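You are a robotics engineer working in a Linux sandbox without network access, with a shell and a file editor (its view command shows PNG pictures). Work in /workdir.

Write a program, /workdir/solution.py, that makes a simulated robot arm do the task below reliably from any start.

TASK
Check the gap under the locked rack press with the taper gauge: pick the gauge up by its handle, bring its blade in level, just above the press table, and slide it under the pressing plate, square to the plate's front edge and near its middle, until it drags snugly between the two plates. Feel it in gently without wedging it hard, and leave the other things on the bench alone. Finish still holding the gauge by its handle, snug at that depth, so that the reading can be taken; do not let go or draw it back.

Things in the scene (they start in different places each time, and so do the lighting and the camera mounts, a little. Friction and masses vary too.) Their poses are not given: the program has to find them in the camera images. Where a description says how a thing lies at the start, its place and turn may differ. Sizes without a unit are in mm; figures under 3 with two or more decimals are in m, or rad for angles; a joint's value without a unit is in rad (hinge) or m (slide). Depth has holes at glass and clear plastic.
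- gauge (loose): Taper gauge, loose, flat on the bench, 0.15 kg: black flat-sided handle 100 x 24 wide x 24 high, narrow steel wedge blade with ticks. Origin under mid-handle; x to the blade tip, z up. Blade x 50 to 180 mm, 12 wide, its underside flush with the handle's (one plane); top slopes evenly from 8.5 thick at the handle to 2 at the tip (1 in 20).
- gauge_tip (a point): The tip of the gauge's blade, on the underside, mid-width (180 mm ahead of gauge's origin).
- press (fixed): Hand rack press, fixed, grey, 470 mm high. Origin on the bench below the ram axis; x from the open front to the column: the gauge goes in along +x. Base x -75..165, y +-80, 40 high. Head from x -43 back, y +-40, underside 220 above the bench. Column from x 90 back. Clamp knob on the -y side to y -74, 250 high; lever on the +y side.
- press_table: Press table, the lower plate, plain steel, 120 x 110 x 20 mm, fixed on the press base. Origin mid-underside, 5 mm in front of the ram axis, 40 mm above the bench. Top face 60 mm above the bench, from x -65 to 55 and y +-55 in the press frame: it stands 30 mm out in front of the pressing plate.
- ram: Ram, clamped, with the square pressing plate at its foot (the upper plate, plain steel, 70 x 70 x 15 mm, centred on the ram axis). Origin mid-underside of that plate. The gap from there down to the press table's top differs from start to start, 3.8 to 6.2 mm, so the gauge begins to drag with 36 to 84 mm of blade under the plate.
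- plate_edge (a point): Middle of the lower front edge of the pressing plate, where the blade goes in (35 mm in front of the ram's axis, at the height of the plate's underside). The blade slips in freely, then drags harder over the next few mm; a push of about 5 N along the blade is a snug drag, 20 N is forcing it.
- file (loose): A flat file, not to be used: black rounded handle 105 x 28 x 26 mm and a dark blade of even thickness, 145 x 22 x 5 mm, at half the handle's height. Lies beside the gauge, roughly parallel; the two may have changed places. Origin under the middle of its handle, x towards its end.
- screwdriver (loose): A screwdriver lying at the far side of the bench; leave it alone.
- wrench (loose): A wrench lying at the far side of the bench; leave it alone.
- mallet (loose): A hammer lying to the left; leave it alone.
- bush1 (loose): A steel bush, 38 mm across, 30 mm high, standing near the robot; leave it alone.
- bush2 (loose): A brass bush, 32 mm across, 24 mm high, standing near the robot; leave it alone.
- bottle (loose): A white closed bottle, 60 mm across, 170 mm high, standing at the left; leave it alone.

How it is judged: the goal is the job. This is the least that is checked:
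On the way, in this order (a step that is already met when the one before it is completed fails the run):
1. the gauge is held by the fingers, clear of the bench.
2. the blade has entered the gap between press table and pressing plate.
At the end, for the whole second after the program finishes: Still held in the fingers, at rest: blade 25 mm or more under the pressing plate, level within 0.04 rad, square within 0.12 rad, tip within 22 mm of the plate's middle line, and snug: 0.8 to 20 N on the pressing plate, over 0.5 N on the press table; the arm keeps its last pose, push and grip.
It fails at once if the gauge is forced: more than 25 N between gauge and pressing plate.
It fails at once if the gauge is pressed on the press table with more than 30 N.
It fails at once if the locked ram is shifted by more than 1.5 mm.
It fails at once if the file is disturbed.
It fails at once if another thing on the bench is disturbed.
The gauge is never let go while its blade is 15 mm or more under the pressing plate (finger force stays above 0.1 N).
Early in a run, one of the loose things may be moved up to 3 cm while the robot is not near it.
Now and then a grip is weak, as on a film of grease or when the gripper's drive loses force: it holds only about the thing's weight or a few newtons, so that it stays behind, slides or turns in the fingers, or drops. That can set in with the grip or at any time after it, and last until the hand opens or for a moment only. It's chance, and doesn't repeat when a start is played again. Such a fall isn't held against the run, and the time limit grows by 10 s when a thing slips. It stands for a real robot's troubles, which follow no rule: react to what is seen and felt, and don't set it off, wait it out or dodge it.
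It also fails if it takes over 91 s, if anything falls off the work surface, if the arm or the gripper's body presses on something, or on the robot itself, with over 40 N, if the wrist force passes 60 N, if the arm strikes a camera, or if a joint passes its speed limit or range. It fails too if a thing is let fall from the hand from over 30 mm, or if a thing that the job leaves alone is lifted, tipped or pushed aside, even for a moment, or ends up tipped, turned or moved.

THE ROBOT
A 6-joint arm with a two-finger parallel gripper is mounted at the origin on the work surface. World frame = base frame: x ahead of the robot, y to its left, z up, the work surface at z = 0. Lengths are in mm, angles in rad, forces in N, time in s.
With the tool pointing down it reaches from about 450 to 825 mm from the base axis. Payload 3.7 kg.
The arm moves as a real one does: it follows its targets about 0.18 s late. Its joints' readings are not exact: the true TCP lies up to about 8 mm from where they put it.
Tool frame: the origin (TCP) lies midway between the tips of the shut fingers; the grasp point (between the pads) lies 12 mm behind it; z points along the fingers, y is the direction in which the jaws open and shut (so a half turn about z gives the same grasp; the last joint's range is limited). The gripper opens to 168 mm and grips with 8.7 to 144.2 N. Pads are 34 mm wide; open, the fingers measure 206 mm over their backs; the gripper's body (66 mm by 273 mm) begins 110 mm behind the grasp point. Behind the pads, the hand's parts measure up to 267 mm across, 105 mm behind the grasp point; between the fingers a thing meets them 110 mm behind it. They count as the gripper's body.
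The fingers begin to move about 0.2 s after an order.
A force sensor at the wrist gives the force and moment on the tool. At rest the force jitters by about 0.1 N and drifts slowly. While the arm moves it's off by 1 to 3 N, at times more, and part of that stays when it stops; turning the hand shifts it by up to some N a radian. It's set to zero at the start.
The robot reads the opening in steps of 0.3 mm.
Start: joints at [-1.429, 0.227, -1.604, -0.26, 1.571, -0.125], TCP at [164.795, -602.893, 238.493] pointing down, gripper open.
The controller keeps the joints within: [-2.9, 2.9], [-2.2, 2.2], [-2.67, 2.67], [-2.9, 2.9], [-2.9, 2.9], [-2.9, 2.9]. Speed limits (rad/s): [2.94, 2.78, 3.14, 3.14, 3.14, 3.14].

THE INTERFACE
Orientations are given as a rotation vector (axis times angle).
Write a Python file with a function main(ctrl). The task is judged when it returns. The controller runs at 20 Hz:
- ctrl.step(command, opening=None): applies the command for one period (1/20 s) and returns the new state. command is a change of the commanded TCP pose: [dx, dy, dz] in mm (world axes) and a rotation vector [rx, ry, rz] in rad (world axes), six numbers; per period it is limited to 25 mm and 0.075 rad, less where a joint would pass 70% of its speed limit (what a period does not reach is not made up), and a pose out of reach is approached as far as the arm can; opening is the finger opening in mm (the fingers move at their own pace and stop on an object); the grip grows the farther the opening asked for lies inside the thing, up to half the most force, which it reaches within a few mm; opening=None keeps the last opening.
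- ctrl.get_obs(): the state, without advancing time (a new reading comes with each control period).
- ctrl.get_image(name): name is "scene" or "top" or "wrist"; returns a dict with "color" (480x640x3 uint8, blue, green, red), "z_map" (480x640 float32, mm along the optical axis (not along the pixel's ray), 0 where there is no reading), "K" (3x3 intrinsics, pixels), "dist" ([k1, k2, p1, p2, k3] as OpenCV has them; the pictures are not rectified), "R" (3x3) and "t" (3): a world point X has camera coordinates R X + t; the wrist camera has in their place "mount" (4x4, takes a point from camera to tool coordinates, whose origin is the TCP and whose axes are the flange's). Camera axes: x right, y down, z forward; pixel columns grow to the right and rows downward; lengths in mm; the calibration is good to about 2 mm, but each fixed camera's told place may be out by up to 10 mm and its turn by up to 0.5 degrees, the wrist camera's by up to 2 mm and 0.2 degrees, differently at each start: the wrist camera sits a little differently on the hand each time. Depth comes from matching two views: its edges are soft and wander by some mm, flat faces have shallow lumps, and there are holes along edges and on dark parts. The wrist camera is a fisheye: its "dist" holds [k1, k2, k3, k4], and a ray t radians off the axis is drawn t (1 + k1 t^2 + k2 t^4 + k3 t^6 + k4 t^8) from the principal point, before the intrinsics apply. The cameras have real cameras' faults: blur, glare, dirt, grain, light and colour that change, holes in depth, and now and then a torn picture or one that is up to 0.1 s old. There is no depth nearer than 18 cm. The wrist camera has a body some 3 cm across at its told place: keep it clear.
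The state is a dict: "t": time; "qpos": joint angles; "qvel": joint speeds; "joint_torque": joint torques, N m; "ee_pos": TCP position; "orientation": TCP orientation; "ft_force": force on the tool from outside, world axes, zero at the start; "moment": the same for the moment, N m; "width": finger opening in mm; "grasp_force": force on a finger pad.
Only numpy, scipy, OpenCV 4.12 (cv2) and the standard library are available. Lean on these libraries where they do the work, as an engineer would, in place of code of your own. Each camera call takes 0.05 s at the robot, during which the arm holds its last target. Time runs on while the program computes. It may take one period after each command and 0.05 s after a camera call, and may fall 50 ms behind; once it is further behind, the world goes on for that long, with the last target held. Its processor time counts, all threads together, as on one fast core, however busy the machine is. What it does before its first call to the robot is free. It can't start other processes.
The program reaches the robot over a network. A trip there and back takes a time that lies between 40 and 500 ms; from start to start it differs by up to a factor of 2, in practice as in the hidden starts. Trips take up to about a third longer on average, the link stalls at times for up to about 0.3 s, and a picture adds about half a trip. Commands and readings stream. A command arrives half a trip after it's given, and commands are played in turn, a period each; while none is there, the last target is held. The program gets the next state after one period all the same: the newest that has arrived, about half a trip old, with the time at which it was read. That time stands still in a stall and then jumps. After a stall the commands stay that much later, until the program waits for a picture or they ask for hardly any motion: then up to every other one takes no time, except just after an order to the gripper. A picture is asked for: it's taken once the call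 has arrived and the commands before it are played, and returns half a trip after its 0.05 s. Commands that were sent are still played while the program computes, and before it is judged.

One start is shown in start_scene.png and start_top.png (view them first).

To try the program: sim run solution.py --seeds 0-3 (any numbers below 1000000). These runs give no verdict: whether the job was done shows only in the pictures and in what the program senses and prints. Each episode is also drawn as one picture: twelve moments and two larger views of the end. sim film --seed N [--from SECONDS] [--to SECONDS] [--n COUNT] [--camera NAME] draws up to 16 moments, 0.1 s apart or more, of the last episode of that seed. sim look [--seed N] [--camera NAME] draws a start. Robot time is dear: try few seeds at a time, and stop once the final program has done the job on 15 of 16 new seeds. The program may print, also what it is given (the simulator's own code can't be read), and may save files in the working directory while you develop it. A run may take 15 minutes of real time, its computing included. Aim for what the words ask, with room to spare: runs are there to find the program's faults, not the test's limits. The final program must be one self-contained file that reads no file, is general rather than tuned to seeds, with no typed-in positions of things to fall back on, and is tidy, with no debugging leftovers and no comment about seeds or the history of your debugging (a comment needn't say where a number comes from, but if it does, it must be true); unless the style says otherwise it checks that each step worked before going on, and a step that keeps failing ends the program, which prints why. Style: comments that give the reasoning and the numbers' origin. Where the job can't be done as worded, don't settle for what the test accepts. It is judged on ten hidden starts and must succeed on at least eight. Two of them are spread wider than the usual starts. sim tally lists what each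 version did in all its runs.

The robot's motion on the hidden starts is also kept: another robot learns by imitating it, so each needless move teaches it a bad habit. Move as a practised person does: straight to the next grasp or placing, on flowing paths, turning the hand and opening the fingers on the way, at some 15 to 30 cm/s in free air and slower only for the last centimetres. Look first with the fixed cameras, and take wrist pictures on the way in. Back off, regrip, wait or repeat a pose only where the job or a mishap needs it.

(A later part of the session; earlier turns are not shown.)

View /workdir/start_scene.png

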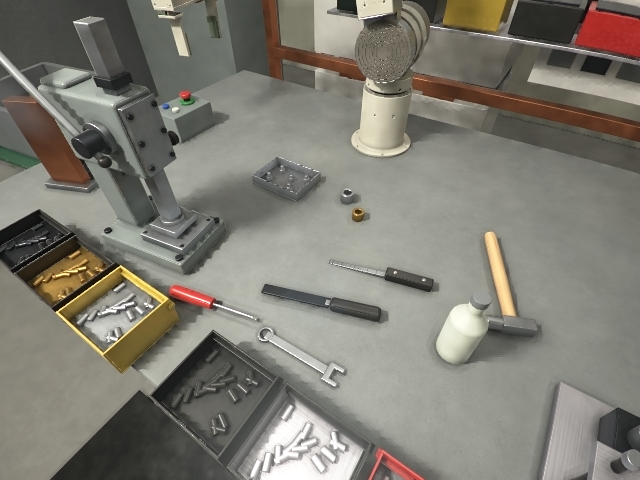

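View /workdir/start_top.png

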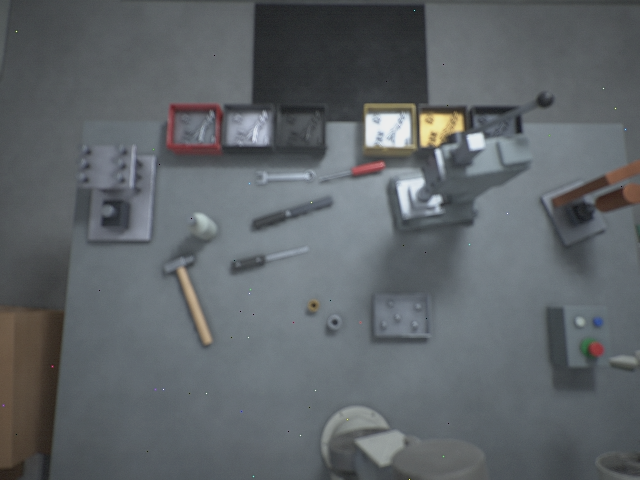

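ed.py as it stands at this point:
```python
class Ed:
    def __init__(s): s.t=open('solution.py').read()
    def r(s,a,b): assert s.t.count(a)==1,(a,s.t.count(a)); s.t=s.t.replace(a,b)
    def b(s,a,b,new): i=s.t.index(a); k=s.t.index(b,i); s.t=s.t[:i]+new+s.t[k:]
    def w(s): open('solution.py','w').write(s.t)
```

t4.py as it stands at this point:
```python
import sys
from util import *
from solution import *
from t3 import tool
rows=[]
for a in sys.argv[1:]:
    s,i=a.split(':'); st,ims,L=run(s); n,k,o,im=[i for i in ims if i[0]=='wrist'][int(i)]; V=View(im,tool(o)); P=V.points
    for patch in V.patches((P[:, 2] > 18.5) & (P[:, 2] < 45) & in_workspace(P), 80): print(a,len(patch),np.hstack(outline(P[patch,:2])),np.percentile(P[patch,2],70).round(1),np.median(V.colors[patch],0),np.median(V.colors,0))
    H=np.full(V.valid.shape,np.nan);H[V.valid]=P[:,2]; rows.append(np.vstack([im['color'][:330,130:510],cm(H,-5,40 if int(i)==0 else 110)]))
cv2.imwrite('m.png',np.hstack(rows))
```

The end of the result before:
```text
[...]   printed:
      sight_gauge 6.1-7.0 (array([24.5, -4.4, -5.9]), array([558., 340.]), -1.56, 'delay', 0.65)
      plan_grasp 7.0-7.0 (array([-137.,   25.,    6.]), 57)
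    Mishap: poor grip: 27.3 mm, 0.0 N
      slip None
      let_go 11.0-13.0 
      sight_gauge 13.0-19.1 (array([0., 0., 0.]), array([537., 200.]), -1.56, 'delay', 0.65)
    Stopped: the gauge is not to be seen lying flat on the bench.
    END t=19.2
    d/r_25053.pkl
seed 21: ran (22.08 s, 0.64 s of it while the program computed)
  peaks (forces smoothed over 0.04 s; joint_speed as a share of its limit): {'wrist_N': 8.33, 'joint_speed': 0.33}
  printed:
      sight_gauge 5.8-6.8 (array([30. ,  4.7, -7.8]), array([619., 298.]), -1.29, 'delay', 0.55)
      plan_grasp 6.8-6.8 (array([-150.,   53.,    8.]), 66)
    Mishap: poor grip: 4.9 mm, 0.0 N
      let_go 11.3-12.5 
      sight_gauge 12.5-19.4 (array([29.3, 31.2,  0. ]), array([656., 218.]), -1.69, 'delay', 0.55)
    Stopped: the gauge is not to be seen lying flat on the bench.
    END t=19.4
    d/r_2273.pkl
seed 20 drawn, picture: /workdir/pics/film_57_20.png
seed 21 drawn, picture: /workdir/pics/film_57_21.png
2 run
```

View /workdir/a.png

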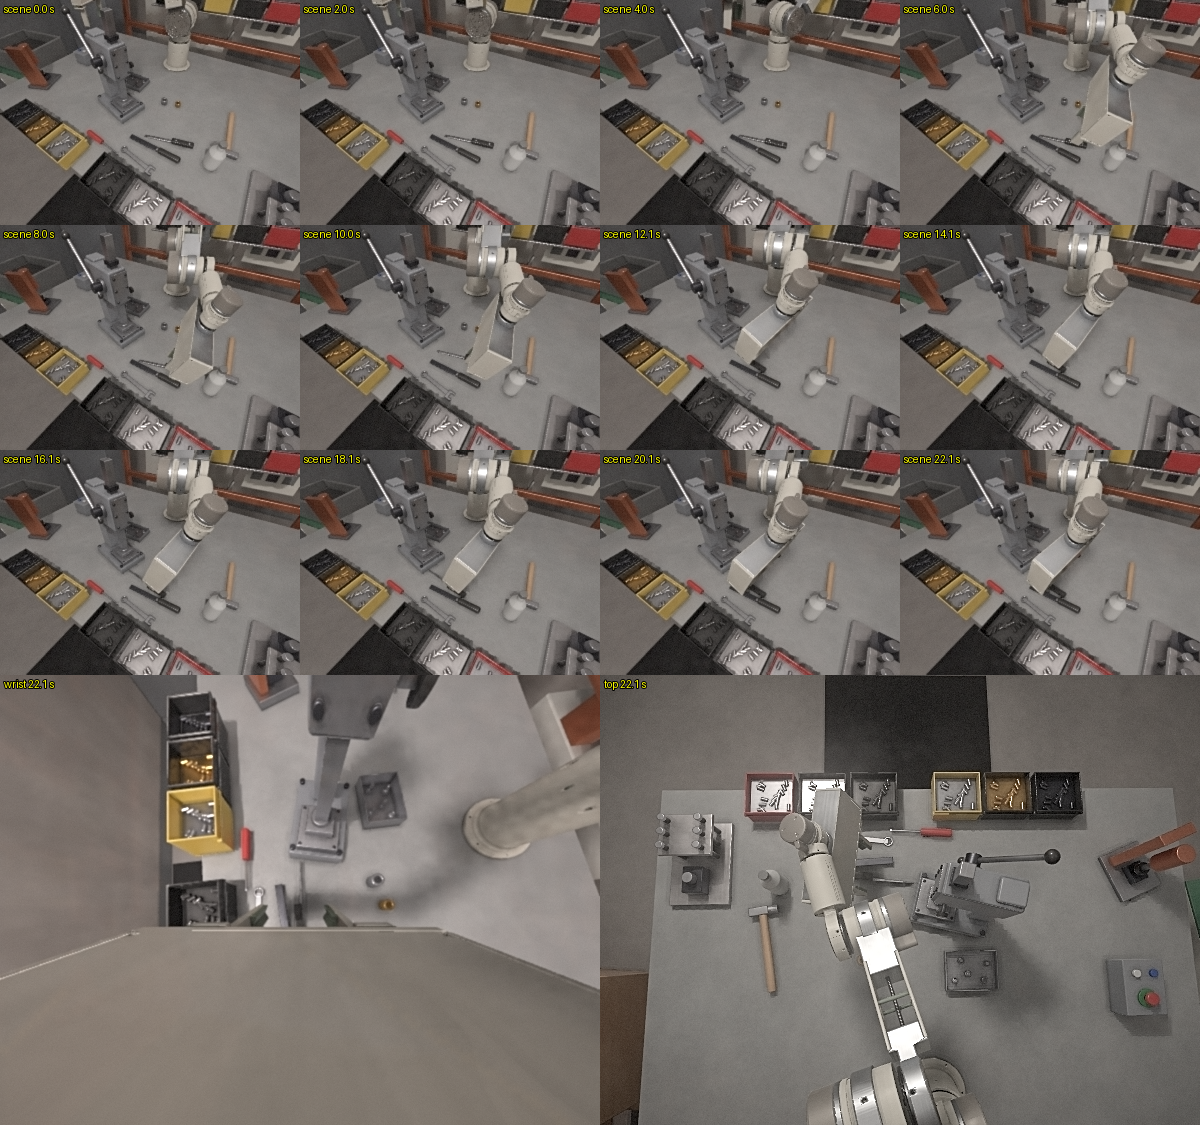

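```bash
cd /workdir; sed -i 's/40 if int(i)==0 else 110/40/' t4.py; python3 t4.py 20:2 21:1 21:3 >/dev/null; python3 -c "
import cv2; I=cv2.imread('m.png'); cv2.imwrite('m.png',cv2.resize(I,None,fx=1.7,fy=1.7))"
```

View /workdir/m.png

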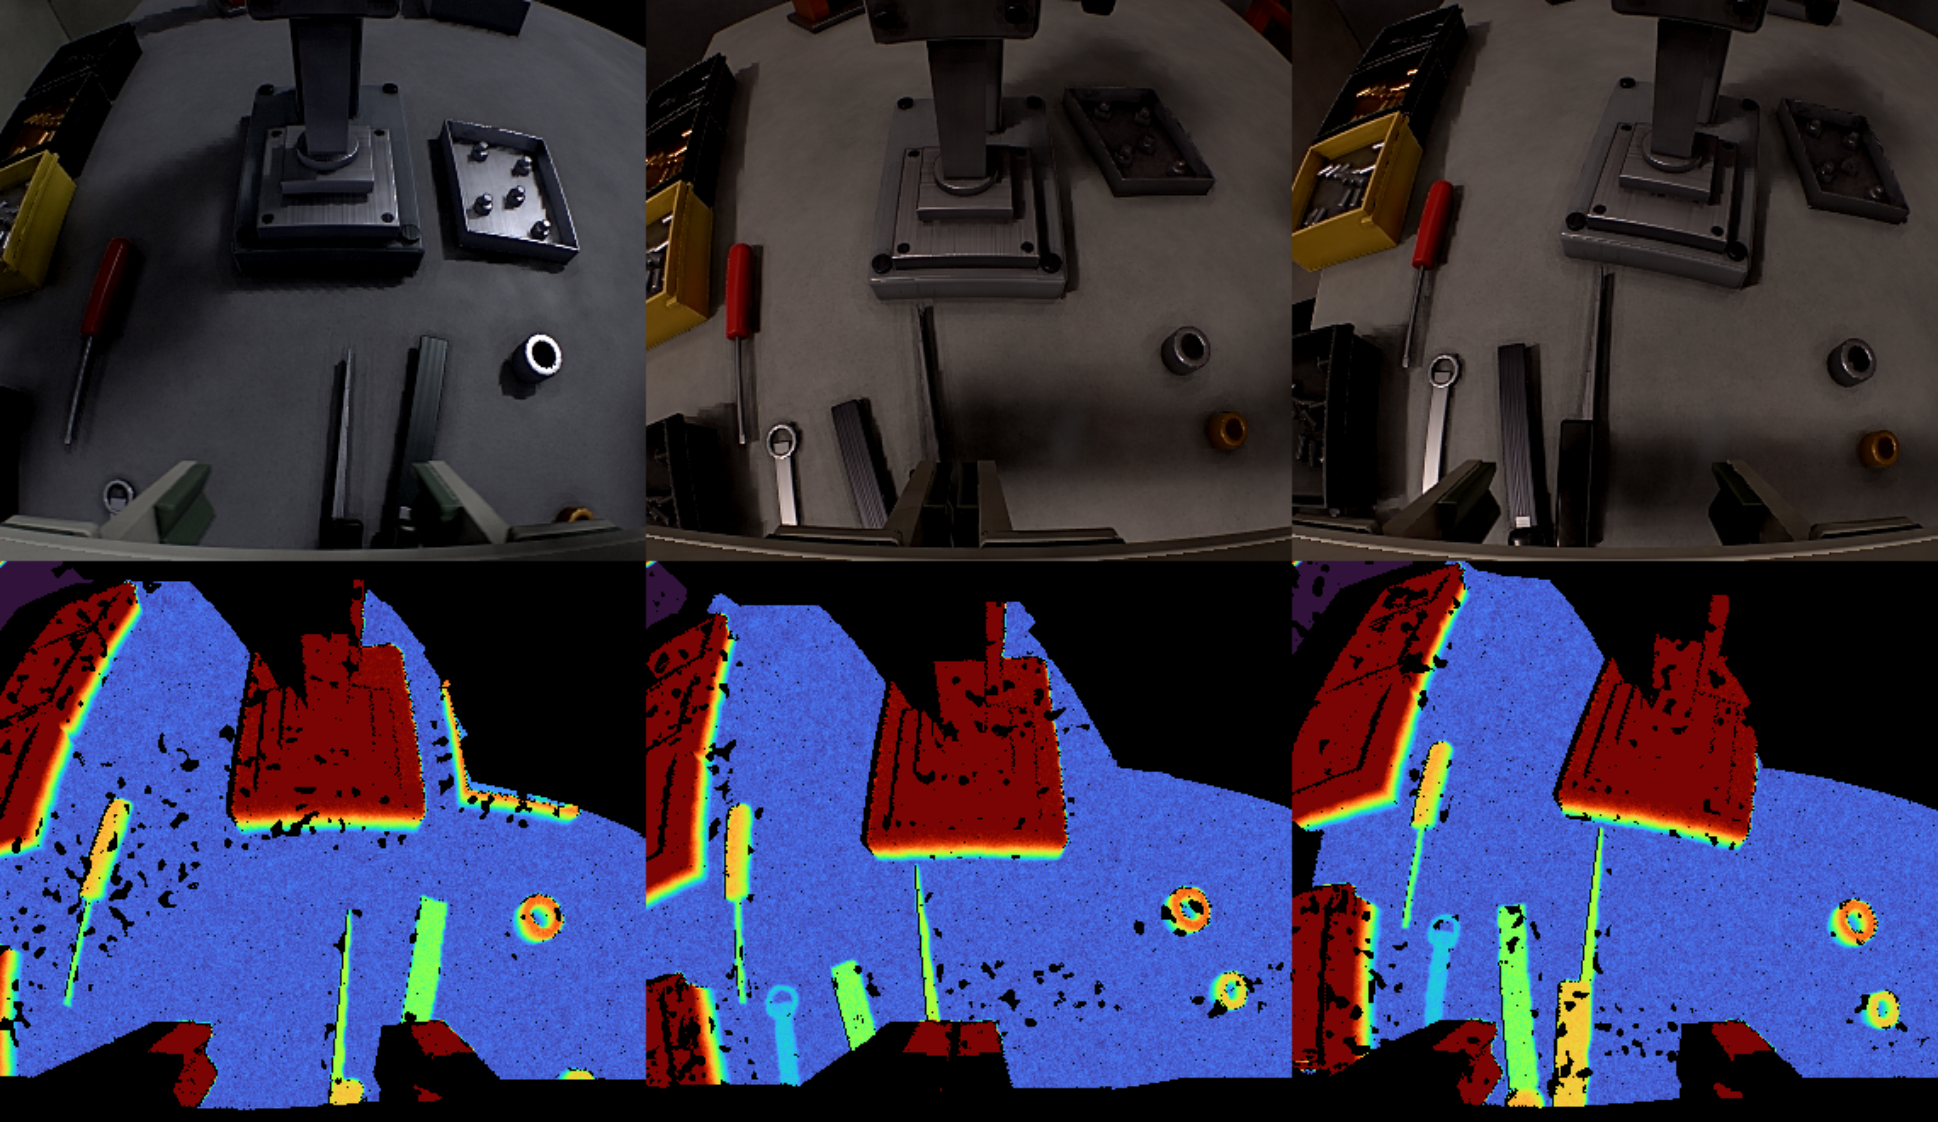

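```bash
cd /workdir; python3 - <<'E'
from ed import Ed
e=Ed()
e.r("""        else:   # look for it where it was last felt
            gauge = self.last_held @ np.linalg.inv(self.grasp)
""","""        else:   # look from just behind where it was last felt: the camera sees only ahead
            gauge = self.last_held @ np.linalg.inv(self.grasp) @ pose((-20, 0, 0))
""")
e.w()
E
md5sum solution.py; sim run solution.py --seeds 200-207
```

```text
ded867a1dccd4fd537ded9989e020a50  solution.py
seed 200: ran (27.39 s, 0.48 s of it while the program computed)
  peaks (forces smoothed over 0.04 s; joint_speed as a share of its limit): {'wrist_N': 7.65, 'joint_speed': 0.33}
  printed:
    Snug with 63 mm of blade under the plate and a push of 5.4 N.
seed 201: ran (28.54 s, 0.4 s of it while the program computed)
  peaks (forces smoothed over 0.04 s; joint_speed as a share of its limit): {'wrist_N': 7.33, 'joint_speed': 0.28}
  printed:
    Snug with 68 mm of blade under the plate and a push of 6.7 N.
seed 202: ran (27.83 s, 0.4 s of it while the program computed)
  peaks (forces smoothed over 0.04 s; joint_speed as a share of its limit): {'wrist_N': 8.04, 'joint_speed': 0.32}
  printed:
    Snug with 48 mm of blade under the plate and a push of 6.5 N.
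seed 203: ran (37.77 s, 0.56 s of it while the program computed)
  peaks (forces smoothed over 0.04 s; joint_speed as a share of its limit): {'wrist_N': 7.18, 'joint_speed': 0.3}
  printed:
    Mishap: poor grip: 23.9 mm, 14.0 N
    Snug with 50 mm of blade under the plate and a push of 6.3 N.
seed 204: ran (34.48 s, 0.42 s of it while the program computed)
  peaks (forces smoothed over 0.04 s; joint_speed as a share of its limit): {'wrist_N': 8.66, 'joint_speed': 0.29}
  printed:
    The bottle is in the way: moving the gauge to a free place to grip it afresh.
    Snug with 36 mm of blade under the plate and a push of 5.5 N.
seed 205: ran (46.39 s, 0.52 s of it while the program computed)
  peaks (forces smoothed over 0.04 s; joint_speed as a share of its limit): {'wrist_N': 8.1, 'joint_speed': 0.37}
  printed:
    The bottle is in the way: moving the gauge to a free place to grip it afresh.
    Mishap: poor grip: 23.9 mm, 12.9 N
    The bottle is in the way: moving the gauge to a free place to grip it afresh.
    Snug with 56 mm of blade under the plate and a push of 5.0 N.
seed 206: ran (28.0 s, 0.4 s of it while the program computed)
  peaks (forces smoothed over 0.04 s; joint_speed as a share of its limit): {'wrist_N': 8.01, 'joint_speed': 0.31}
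  printed:
    Snug with 77 mm of blade under the plate and a push of 5.1 N.
seed 207: ran (28.32 s, 0.42 s of it while the program computed)
  peaks (forces smoothed over 0.04 s; joint_speed as a share of its limit): {'wrist_N': 8.0, 'joint_speed': 0.31}
  printed:
    Snug with 74 mm of blade under the plate and a push of 5.2 N.
seed 200 drawn, picture: /workdir/pics/film_65_200.png
seed 201 drawn, picture: /workdir/pics/film_65_201.png
seed 202 drawn, picture: /workdir/pics/film_65_202.png
seed 203 drawn, picture: /workdir/pics/film_65_203.png
seed 204 drawn, picture: /workdir/pics/film_65_204.png
seed 205 drawn, picture: /workdir/pics/film_65_205.png
seed 206 drawn, picture: /workdir/pics/film_65_206.png
seed 207 drawn, picture: /workdir/pics/film_65_207.png
8 run
```

```bash
cd /workdir; sim run solution.py --seeds 208-215
```

View /workdir/pics/film_65_205.png

View /workdir/pics/film_65_204.png

```text
seed 208: ran (28.46 s, 0.33 s of it while the program computed)
  peaks (forces smoothed over 0.04 s; joint_speed as a share of its limit): {'wrist_N': 7.06, 'joint_speed': 0.32}
  printed:
    Snug with 80 mm of blade under the plate and a push of 5.3 N.
seed 209: ran (24.56 s, 0.45 s of it while the program computed)
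  peaks (forces smoothed over 0.04 s; joint_speed as a share of its limit): {'wrist_N': 7.17, 'joint_speed': 0.29}
  printed:
    Snug with 40 mm of blade under the plate and a push of 5.1 N.
seed 210: ran (23.49 s, 0.36 s of it while the program computed)
  peaks (forces smoothed over 0.04 s; joint_speed as a share of its limit): {'wrist_N': 7.51, 'joint_speed': 0.33}
  printed:
    Snug with 36 mm of blade under the plate and a push of 6.7 N.
seed 211: ran (27.73 s, 0.47 s of it while the program computed)
  peaks (forces smoothed over 0.04 s; joint_speed as a share of its limit): {'wrist_N': 7.5, 'joint_speed': 0.33}
  printed:
    Snug with 49 mm of blade under the plate and a push of 6.6 N.
seed 212: ran (28.12 s, 0.47 s of it while the program computed)
  peaks (forces smoothed over 0.04 s; joint_speed as a share of its limit): {'wrist_N': 8.22, 'joint_speed': 0.3}
  printed:
    Snug with 42 mm of blade under the plate and a push of 5.2 N.
seed 213: ran (38.43 s, 0.47 s of it while the program computed)
  peaks (forces smoothed over 0.04 s; joint_speed as a share of its limit): {'wrist_N': 8.46, 'joint_speed': 0.29}
  printed:
    The bottle is in the way: moving the gauge to a free place to grip it afresh.
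    Snug with 54 mm of blade under the plate and a push of 5.4 N.
seed 214: ran (38.28 s, 0.42 s of it while the program computed)
  peaks (forces smoothed over 0.04 s; joint_speed as a share of its limit): {'wrist_N': 7.82, 'joint_speed': 0.31}
  printed:
    Mishap: poor grip: 23.9 mm, 29.5 N
    Snug with 56 mm of blade under the plate and a push of 6.5 N.
seed 215: ran (26.9 s, 0.42 s of it while the program computed)
  peaks (forces smoothed over 0.04 s; joint_speed as a share of its limit): {'wrist_N': 9.85, 'joint_speed': 0.31}
  printed:
    Snug with 61 mm of blade under the plate and a push of 6.9 N.
seed 208 drawn, picture: /workdir/pics/film_73_208.png
seed 209 drawn, picture: /workdir/pics/film_73_209.png
seed 210 drawn, picture: /workdir/pics/film_73_210.png
seed 211 drawn, picture: /workdir/pics/film_73_211.png
seed 212 drawn, picture: /workdir/pics/film_73_212.png
seed 213 drawn, picture: /workdir/pics/film_73_213.png
seed 214 drawn, picture: /workdir/pics/film_73_214.png
seed 215 drawn, picture: /workdir/pics/film_73_215.png
8 run
```

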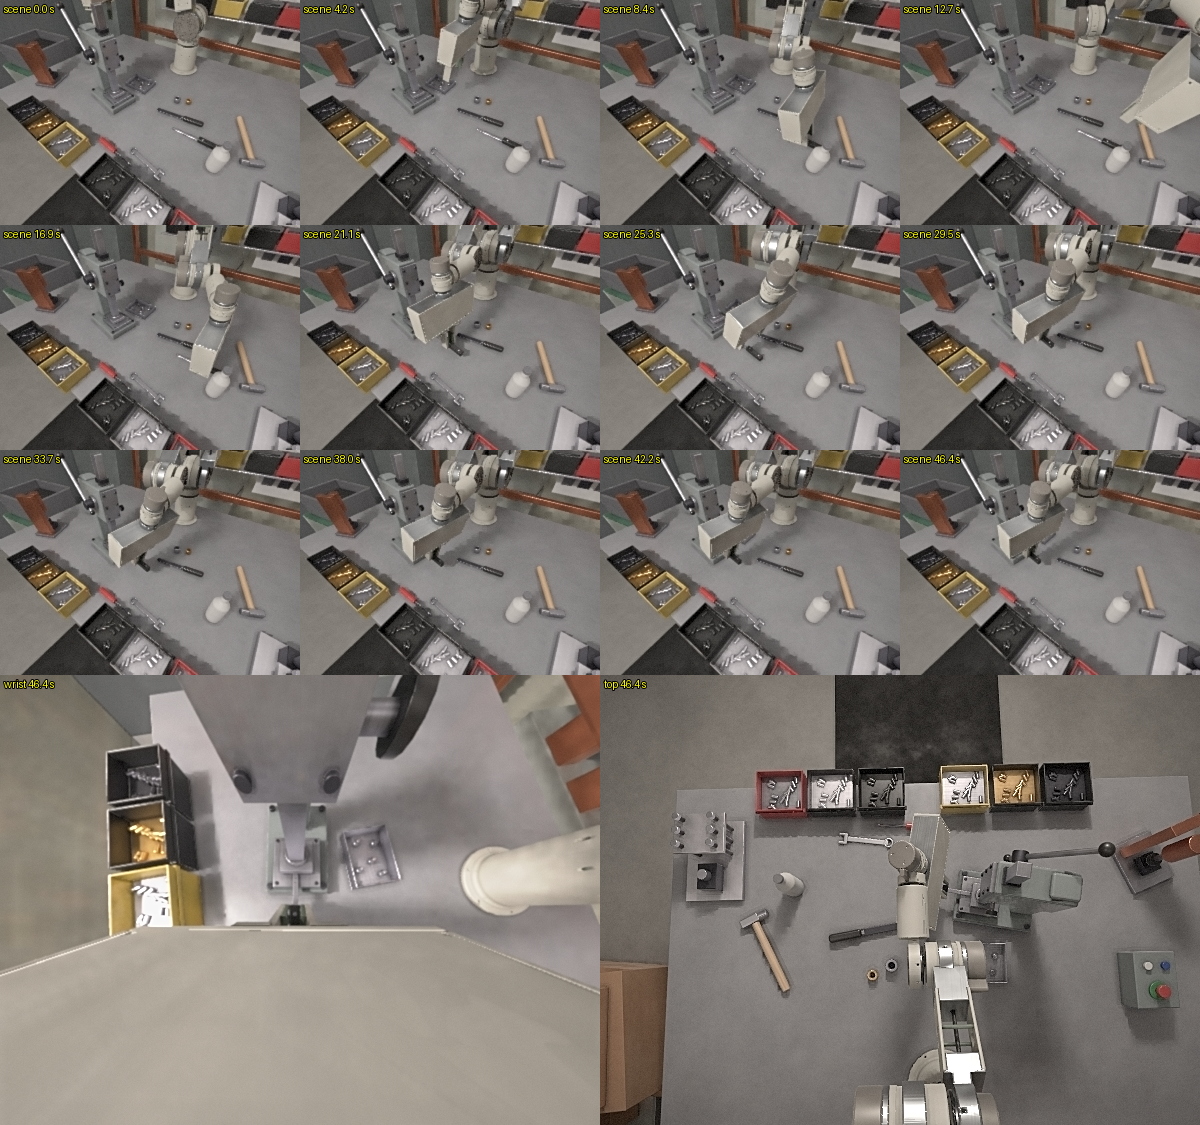

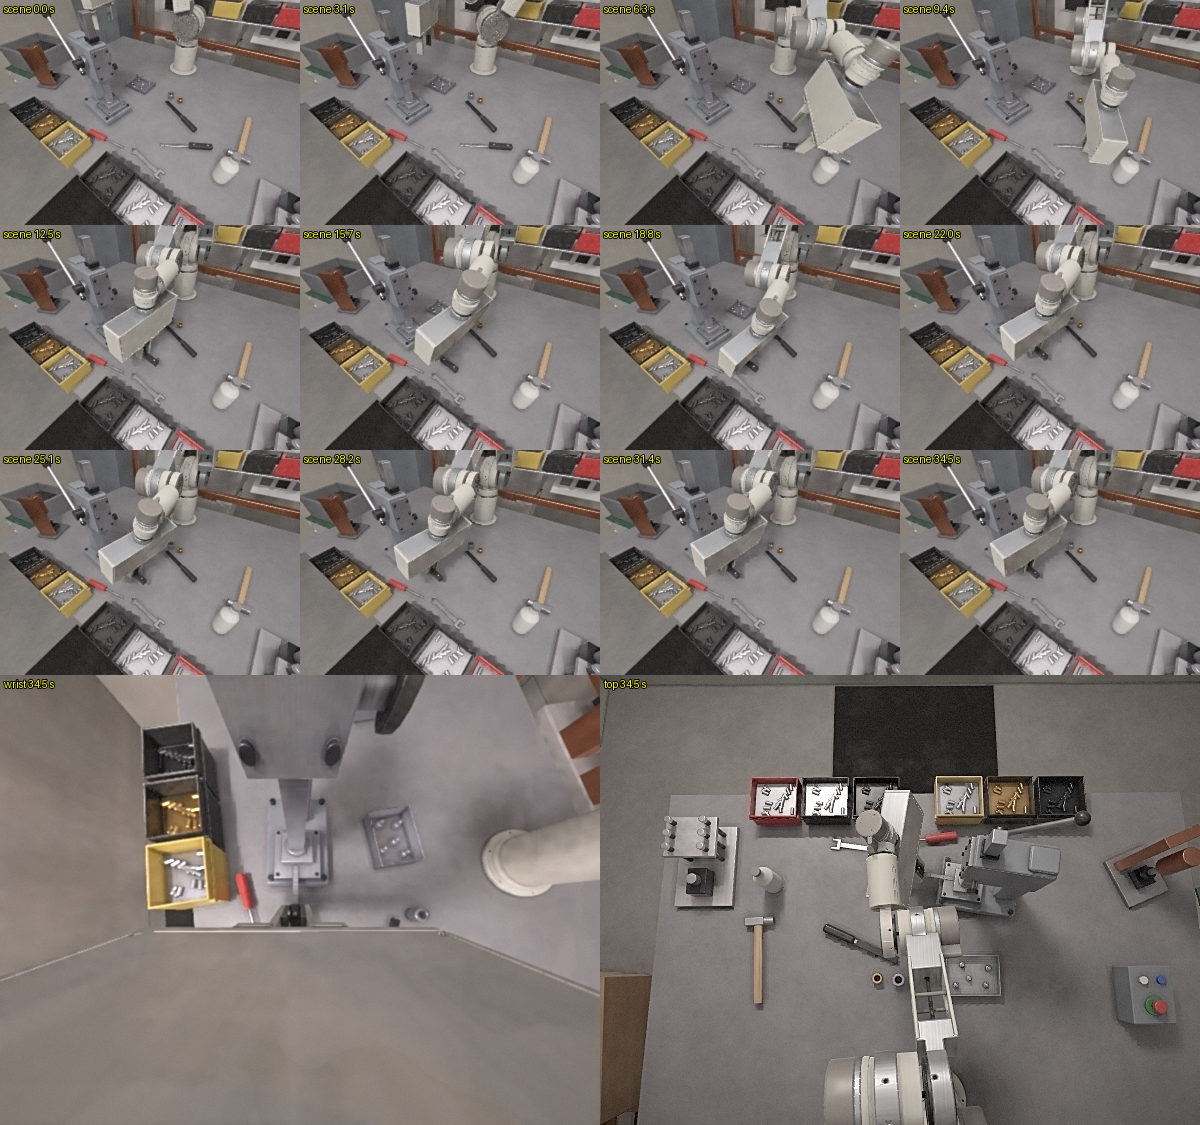

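```bash
cd /workdir; python3 - <<'E'
import cv2,glob,numpy as np
T=[];W=[]
for s in range(200,216):
    I=cv2.imread(glob.glob(f'pics/film_*_{s}.png')[0]); g=cv2.cvtColor(I,6); a=g[:225,:300]; b=g[450:675,900:1200]
    o=cv2.resize(np.dstack([b,b,a])[60:205,60:290],(480,303),interpolation=2); cv2.putText(o,str(s),(5,295),0,.7,(0,255,255),2); T.append(o)
    W.append(cv2.resize(I[790:935,237:357],(240,290),interpolation=2))
cv2.imwrite('m.png',np.vstack([np.hstack(T[i:i+4]) for i in range(0,16,4)]+[np.hstack(W[:8]),np.hstack(W[8:])]))
E
md5sum solution.py; grep -niE "dbg|seed|todo|pickle|open\(" solution.py; sim tally | tail -8
```

View /workdir/m.png

```text
ded867a1dccd4fd537ded9989e020a50  solution.py
version 12, trial.py: 1 runs, on seeds 8; peak wrist force 11 N, highest fall 0 mm, largest shift of a thing to be left alone 0 mm
version 13, trial.py: 6 runs, on seeds 20-25; peak wrist force 9 N, highest fall 0 mm, largest shift of a thing to be left alone 0 mm
version 14, solution.py: 8 runs, on seeds 100-107; peak wrist force 60 N, highest fall 0 mm, largest shift of a thing to be left alone 0 mm
version 15, trial.py: 1 runs, on seeds 105; peak wrist force 2 N, highest fall 0 mm, largest shift of a thing to be left alone 0 mm
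version 16, trial.py: 1 runs, on seeds 107; peak wrist force 9 N, highest fall 1 mm, largest shift of a thing to be left alone 0 mm
version 17, trial.py: 1 runs, on seeds 105; peak wrist force 21 N, highest fall 1 mm, largest shift of a thing to be left alone 0 mm
version 18, trial.py: 2 runs, on seeds 20-21; peak wrist force 8 N, highest fall 53 mm, largest shift of a thing to be left alone 6 mm
version 19, solution.py as it stands: 16 runs, on seeds 200-215; peak wrist force 10 N, highest fall 1 mm, largest shift of a thing to be left alone 2 mm
```

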